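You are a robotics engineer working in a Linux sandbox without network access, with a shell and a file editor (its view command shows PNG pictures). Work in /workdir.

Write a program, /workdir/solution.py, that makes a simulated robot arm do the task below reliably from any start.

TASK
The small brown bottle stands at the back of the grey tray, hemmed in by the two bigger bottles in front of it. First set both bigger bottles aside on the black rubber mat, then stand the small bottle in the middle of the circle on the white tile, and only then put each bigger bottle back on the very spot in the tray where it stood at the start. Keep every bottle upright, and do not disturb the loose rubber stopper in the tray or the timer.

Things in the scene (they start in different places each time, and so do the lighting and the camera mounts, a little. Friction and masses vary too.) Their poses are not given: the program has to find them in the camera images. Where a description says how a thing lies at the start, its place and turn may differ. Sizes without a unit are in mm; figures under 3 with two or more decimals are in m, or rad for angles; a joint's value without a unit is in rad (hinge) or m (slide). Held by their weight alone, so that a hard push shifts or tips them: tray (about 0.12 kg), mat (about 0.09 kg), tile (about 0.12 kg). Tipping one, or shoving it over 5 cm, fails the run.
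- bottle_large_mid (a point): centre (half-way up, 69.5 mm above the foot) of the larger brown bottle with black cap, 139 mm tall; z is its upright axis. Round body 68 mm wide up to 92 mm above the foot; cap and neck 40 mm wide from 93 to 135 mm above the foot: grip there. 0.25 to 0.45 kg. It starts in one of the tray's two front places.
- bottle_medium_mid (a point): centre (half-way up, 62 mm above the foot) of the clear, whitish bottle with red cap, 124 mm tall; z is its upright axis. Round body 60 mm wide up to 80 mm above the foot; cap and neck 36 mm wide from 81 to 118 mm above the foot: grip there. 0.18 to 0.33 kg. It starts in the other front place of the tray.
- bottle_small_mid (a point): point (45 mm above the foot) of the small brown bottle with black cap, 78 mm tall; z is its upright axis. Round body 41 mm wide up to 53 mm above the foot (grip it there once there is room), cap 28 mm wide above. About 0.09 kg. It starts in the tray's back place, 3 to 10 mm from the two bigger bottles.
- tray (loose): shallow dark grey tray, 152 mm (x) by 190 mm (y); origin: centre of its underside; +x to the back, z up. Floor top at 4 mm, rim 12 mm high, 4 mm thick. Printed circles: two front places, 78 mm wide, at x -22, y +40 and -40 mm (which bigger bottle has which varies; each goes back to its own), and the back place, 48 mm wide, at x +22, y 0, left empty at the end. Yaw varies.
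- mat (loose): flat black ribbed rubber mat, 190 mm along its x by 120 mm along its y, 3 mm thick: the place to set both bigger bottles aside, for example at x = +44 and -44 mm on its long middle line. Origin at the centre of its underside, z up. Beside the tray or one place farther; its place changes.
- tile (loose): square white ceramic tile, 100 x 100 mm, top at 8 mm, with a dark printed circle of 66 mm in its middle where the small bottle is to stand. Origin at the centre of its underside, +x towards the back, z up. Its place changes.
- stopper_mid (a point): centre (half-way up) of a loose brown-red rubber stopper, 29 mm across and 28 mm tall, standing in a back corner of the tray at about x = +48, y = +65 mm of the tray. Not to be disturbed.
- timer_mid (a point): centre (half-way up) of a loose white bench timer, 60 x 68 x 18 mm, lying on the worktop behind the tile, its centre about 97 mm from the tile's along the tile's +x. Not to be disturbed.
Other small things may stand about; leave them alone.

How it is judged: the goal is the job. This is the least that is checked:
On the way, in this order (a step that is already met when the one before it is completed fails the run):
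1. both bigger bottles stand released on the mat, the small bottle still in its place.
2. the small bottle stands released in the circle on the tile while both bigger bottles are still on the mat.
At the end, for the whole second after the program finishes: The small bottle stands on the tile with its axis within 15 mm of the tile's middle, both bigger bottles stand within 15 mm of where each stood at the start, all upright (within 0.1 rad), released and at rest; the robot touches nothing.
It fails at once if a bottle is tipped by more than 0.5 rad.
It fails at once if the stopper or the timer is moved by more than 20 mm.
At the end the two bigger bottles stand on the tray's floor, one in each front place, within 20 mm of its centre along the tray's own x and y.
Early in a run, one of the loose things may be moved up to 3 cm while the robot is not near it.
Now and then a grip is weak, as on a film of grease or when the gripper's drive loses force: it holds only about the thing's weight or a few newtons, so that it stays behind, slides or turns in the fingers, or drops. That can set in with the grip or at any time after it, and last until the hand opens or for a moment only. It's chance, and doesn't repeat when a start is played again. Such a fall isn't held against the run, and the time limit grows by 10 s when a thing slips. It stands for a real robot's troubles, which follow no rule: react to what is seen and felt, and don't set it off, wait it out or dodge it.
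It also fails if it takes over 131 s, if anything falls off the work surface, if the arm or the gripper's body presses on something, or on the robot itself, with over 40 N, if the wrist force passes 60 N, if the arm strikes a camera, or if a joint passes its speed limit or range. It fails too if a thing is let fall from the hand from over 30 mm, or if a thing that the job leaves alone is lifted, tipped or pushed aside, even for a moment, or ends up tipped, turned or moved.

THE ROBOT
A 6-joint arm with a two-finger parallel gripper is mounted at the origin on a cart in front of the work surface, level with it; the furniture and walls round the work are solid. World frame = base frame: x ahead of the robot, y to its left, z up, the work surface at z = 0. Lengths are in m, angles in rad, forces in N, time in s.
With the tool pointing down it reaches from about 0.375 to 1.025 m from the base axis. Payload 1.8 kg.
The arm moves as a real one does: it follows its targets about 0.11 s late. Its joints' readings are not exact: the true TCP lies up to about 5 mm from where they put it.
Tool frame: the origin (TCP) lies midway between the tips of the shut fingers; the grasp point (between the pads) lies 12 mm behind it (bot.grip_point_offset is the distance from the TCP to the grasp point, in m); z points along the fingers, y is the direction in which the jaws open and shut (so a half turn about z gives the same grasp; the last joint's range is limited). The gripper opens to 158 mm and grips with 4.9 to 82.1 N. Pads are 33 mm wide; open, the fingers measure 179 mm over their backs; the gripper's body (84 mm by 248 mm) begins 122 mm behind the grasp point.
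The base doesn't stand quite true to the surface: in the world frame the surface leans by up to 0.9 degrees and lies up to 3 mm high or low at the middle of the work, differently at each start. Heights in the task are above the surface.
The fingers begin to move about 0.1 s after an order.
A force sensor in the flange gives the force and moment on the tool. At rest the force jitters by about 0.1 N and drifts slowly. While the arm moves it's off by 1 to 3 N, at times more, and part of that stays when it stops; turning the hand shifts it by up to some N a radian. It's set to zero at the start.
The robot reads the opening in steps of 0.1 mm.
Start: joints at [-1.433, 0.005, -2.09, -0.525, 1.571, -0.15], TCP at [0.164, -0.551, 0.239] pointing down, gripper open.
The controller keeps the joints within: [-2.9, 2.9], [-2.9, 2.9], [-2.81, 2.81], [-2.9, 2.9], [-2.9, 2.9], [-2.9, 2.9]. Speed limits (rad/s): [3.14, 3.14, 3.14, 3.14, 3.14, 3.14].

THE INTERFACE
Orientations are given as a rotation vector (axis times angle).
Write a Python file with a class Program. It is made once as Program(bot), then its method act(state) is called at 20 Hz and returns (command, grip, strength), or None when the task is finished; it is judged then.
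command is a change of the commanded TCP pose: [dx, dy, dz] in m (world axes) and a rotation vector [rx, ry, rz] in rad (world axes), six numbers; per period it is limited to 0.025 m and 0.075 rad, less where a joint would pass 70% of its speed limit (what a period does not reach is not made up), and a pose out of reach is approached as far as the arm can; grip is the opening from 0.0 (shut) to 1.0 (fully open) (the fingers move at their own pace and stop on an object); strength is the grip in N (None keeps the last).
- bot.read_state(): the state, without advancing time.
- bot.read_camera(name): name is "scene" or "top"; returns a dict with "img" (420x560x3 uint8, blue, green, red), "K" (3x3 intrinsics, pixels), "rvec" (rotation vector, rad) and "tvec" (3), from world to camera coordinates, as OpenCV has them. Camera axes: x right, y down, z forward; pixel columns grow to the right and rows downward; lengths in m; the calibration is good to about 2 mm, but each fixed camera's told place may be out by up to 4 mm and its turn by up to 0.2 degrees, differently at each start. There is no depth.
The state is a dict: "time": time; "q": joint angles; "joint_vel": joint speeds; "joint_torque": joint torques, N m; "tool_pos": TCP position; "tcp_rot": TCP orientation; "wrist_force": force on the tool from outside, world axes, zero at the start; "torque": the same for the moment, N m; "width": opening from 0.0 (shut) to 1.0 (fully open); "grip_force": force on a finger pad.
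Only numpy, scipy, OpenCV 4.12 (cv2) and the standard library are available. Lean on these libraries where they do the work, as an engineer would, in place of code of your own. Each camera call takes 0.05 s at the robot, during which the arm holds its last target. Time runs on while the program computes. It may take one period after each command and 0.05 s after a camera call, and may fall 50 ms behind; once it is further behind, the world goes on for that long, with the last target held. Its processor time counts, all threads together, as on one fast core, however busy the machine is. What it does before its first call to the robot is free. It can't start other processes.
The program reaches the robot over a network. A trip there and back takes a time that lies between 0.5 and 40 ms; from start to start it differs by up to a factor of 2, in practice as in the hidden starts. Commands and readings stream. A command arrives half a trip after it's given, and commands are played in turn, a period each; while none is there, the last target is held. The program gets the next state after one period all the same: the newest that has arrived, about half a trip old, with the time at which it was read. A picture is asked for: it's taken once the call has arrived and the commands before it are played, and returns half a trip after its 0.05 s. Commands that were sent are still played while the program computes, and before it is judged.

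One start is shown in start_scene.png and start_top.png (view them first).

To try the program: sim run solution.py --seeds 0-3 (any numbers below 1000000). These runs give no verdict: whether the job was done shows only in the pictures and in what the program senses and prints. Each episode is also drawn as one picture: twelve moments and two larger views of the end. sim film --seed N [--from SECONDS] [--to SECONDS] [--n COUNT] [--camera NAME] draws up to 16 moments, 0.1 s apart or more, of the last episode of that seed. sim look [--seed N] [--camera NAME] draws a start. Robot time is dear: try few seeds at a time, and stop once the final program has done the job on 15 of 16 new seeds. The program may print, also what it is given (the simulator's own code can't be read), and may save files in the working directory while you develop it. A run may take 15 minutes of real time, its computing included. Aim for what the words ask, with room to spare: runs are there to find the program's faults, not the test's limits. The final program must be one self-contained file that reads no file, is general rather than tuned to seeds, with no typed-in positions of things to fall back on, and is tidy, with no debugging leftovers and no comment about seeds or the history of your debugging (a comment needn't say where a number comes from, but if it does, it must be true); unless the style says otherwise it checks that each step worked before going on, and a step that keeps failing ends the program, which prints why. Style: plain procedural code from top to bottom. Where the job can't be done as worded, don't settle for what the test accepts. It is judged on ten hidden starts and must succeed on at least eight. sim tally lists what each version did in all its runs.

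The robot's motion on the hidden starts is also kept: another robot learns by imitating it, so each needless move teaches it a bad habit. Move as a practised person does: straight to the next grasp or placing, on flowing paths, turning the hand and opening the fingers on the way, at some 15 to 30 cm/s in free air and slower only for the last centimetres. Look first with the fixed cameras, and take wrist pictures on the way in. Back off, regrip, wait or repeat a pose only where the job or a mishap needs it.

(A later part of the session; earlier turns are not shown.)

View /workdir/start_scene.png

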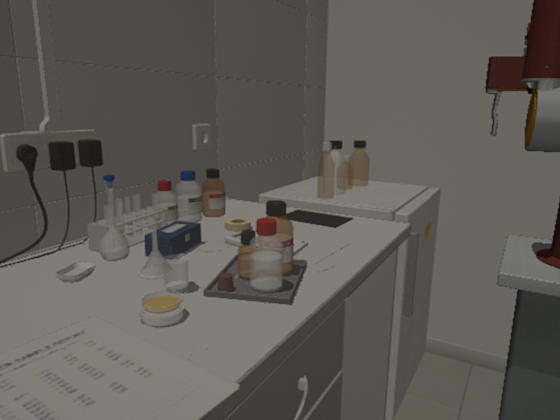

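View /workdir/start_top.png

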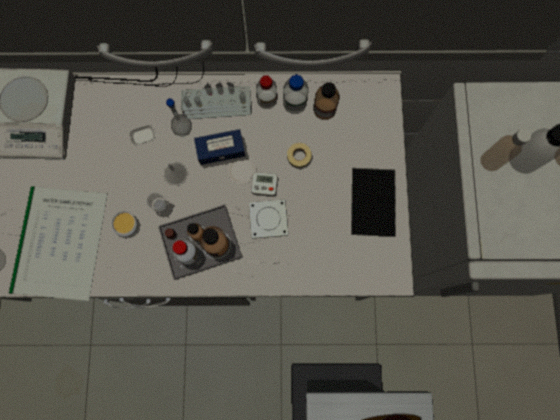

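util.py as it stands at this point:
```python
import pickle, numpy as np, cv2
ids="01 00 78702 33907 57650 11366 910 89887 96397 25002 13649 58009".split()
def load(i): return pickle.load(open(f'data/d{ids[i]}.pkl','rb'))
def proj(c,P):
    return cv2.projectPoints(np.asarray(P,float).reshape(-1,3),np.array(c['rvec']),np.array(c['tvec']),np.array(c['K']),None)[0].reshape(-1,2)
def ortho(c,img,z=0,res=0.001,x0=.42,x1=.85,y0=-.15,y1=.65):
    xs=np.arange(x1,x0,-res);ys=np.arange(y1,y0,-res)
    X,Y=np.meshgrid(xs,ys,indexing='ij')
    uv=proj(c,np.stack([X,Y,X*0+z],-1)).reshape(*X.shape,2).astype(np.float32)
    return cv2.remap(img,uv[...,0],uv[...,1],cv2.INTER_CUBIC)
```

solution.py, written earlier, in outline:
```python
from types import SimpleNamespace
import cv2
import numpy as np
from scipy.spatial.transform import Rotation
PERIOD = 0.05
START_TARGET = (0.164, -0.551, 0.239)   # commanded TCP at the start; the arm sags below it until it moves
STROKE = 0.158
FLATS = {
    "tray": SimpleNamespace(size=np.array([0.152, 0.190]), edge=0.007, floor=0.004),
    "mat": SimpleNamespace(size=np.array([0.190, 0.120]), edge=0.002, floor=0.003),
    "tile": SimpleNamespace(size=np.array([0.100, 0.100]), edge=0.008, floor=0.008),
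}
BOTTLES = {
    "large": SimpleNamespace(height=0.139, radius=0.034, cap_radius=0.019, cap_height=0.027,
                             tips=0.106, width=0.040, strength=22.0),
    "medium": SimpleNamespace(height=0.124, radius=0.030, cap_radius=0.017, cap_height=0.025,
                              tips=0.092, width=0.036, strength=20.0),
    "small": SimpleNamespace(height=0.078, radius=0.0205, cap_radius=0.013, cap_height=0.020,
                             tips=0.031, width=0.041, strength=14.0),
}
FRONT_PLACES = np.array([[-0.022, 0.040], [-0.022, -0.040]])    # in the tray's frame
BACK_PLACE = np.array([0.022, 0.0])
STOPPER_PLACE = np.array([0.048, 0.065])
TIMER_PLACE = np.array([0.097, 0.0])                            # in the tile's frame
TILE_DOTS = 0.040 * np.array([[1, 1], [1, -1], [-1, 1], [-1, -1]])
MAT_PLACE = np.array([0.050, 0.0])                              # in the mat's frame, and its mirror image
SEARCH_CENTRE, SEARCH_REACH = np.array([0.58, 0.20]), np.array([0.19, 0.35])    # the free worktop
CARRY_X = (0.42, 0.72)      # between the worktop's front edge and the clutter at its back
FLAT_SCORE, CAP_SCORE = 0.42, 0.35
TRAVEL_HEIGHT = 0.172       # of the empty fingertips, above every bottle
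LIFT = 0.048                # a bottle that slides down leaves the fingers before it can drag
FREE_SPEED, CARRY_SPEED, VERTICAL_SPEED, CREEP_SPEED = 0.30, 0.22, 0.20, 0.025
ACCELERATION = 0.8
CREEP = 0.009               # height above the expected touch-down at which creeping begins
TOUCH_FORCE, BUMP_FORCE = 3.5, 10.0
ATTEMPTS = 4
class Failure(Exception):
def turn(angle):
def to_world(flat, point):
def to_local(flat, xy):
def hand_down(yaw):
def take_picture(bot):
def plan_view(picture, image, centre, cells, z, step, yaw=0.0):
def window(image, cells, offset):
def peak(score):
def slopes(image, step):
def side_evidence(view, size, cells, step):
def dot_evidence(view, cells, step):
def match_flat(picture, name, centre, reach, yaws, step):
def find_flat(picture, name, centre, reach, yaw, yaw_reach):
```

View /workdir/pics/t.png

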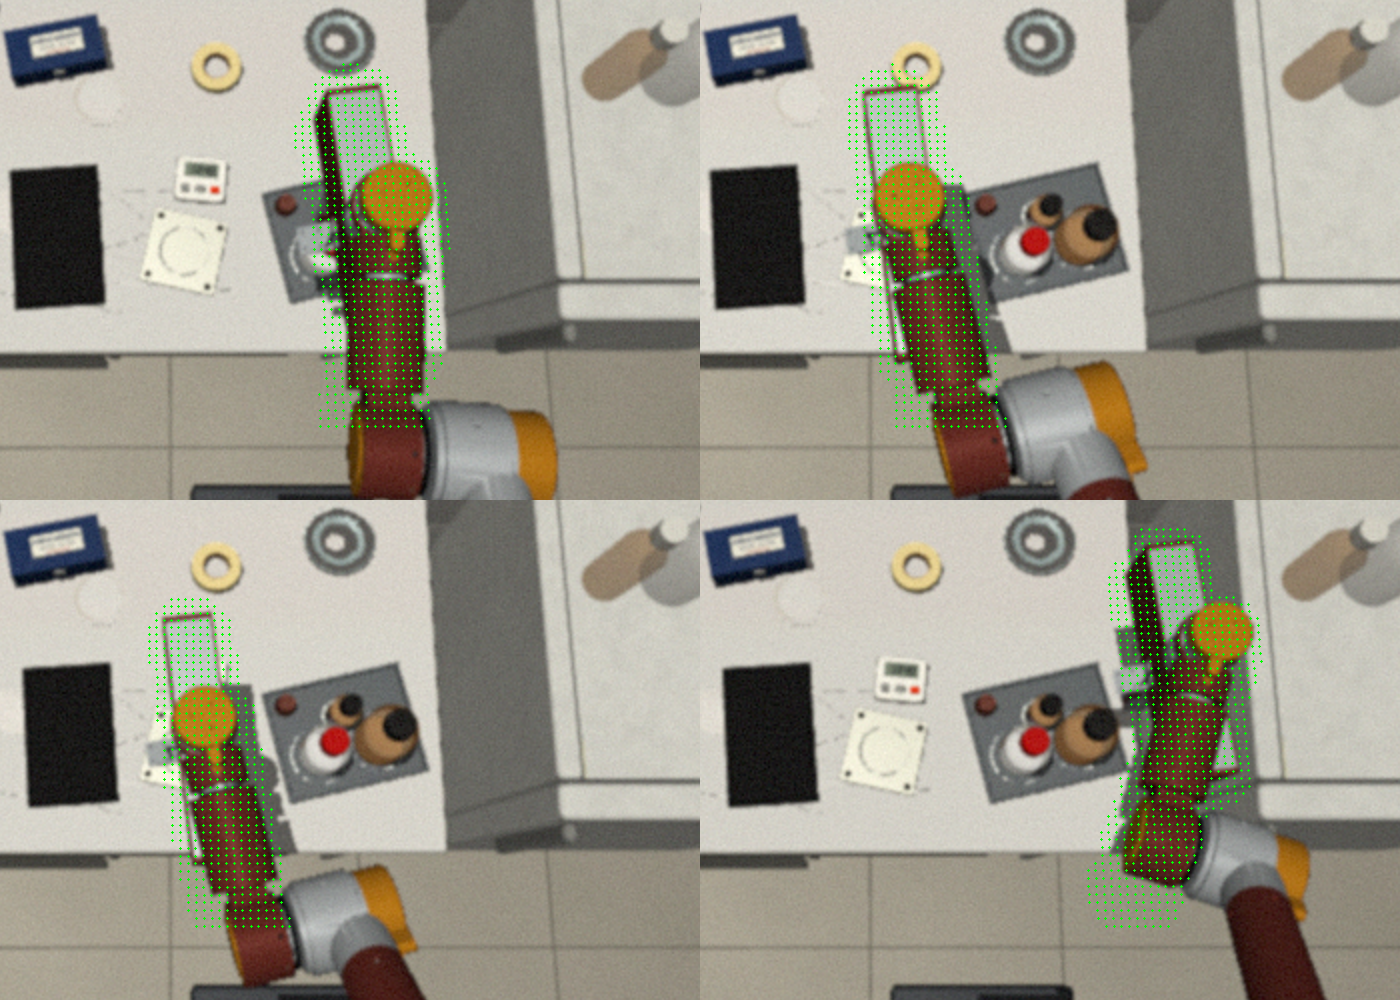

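```bash
cd /workdir; cat > tv3.py <<'E'
from util import *
import solution as S
from types import SimpleNamespace as N
J=[]
for i in range(12):
    raw=load(i)['top'][0];j=N(bot=N(read_camera=lambda n,raw=raw:raw),flats={},bottles={});S.survey(j);J.append((j,S.take_picture(j.bot)))
for n,b in S.BOTTLES.items():
  r0,h0=b.cap_radius,b.cap_height
  for dh in (0,-6):
    for dr in (-4,-3,-2.5,-2,-1):
        b.cap_radius=r0+dr/1000;b.cap_height=h0+dh/1000
        M=[S.find_bottle(p,n,j.bottles[n].xy,.004,.01) for j,p in J]
        L=np.array([S.to_local(j.flats['tray'],m.xy) for m,(j,p) in zip(M,J)]);
        if n!='small':L[:,1]-=np.sign(L[:,1])*.04
        ty=[j.flats['tray'].xy[1]-.24 for j,p in J]
        print(n,round(b.cap_radius,4),round(b.cap_height,3),'%.3f %.3f'%(np.mean([m.score for m in M]),min(m.score for m in M)),np.round(L.mean(0)*1000,1),np.round(L.std(0)*1000,1),np.round(np.polyfit(ty,L[:,1],1)*1000,1))
E
python3 tv3.py
```

```text
large 0.015 0.027 0.569 0.432 [-20.7  -0.6] [1.1 1.6] [5.4 0.1]
large 0.016 0.027 0.637 0.525 [-20.5  -0.7] [1.2 1.7] [6.6 0. ]
large 0.0165 0.027 0.650 0.563 [-20.4  -0.8] [1.3 1.7] [ 6.9 -0. ]
large 0.017 0.027 0.649 0.585 [-20.3  -0.8] [1.3 1.7] [ 6.9 -0. ]
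large 0.018 0.027 0.610 0.536 [-20.3  -0.9] [1.4 1.7] [ 6.9 -0.1]
large 0.015 0.021 0.533 0.398 [-21.5   0. ] [1.1 1.5] [0.6 0.1]
large 0.016 0.021 0.622 0.492 [-21.   -0.3] [1.2 1.5] [3. 0.]
large 0.0165 0.021 0.645 0.529 [-20.9  -0.4] [1.2 1.5] [3.5 0. ]
large 0.017 0.021 0.654 0.558 [-20.9  -0.4] [1.3 1.5] [3.8 0. ]
large 0.018 0.021 0.633 0.577 [-20.8  -0.4] [1.3 1.5] [ 3.7 -0. ]
medium 0.013 0.025 0.873 0.805 [-20.2  -1.2] [1.5 1.9] [11.  0.]
medium 0.014 0.025 0.932 0.883 [-20.1  -1.3] [1.5 2. ] [11.3  0. ]
medium 0.0145 0.025 0.944 0.899 [-20.   -1.3] [1.5 2. ] [11.4  0. ]
medium 0.015 0.025 0.948 0.904 [-20.   -1.3] [1.5 2. ] [11.4  0. ]
medium 0.016 0.025 0.939 0.890 [-19.9  -1.3] [1.4 2. ] [11.6  0. ]
medium 0.013 0.019 0.827 0.755 [-20.7  -0.9] [1.4 1.8] [8.7 0.1]
medium 0.014 0.019 0.913 0.854 [-20.5  -0.9] [1.5 1.8] [9.1 0.1]
medium 0.0145 0.019 0.934 0.882 [-20.5  -0.9] [1.4 1.8] [9.2 0.1]
medium 0.015 0.019 0.945 0.897 [-20.5  -0.9] [1.4 1.8] [9.2 0.1]
medium 0.016 0.019 0.943 0.899 [-20.5  -0.9] [1.4 1.8] [9.1 0.1]
small 0.009 0.02 0.480 0.355 [23.4 -0.4] [0.8 1.6] [10.   0.8]
small 0.01 0.02 0.538 0.402 [24.2 -0.7] [0.9 1.8] [12.5  0.7]
small 0.0105 0.02 0.554 0.428 [24.4 -0.9] [0.9 1.9] [13.6  0.6]
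small 0.011 0.02 0.560 0.441 [24.6 -1.1] [0.9 2.1] [14.8  0.6]
small 0.012 0.02 0.554 0.456 [25.1 -1.5] [1.  2.4] [17.4  0.5]
small 0.009 0.014 0.459 0.341 [22.3  0.2] [0.9 1.2] [4.3 0.7]
small 0.01 0.014 0.521 0.389 [23.2 -0.1] [0.8 1.4] [8.2 0.8]
small 0.0105 0.014 0.542 0.408 [23.5 -0.3] [0.8 1.6] [10.1  0.8]
small 0.011 0.014 0.558 0.429 [23.8 -0.6] [0.9 1.7] [11.2  0.7]
small 0.012 0.014 0.559 0.456 [24.2 -0.9] [0.9 1.9] [13.1  0.6]
```

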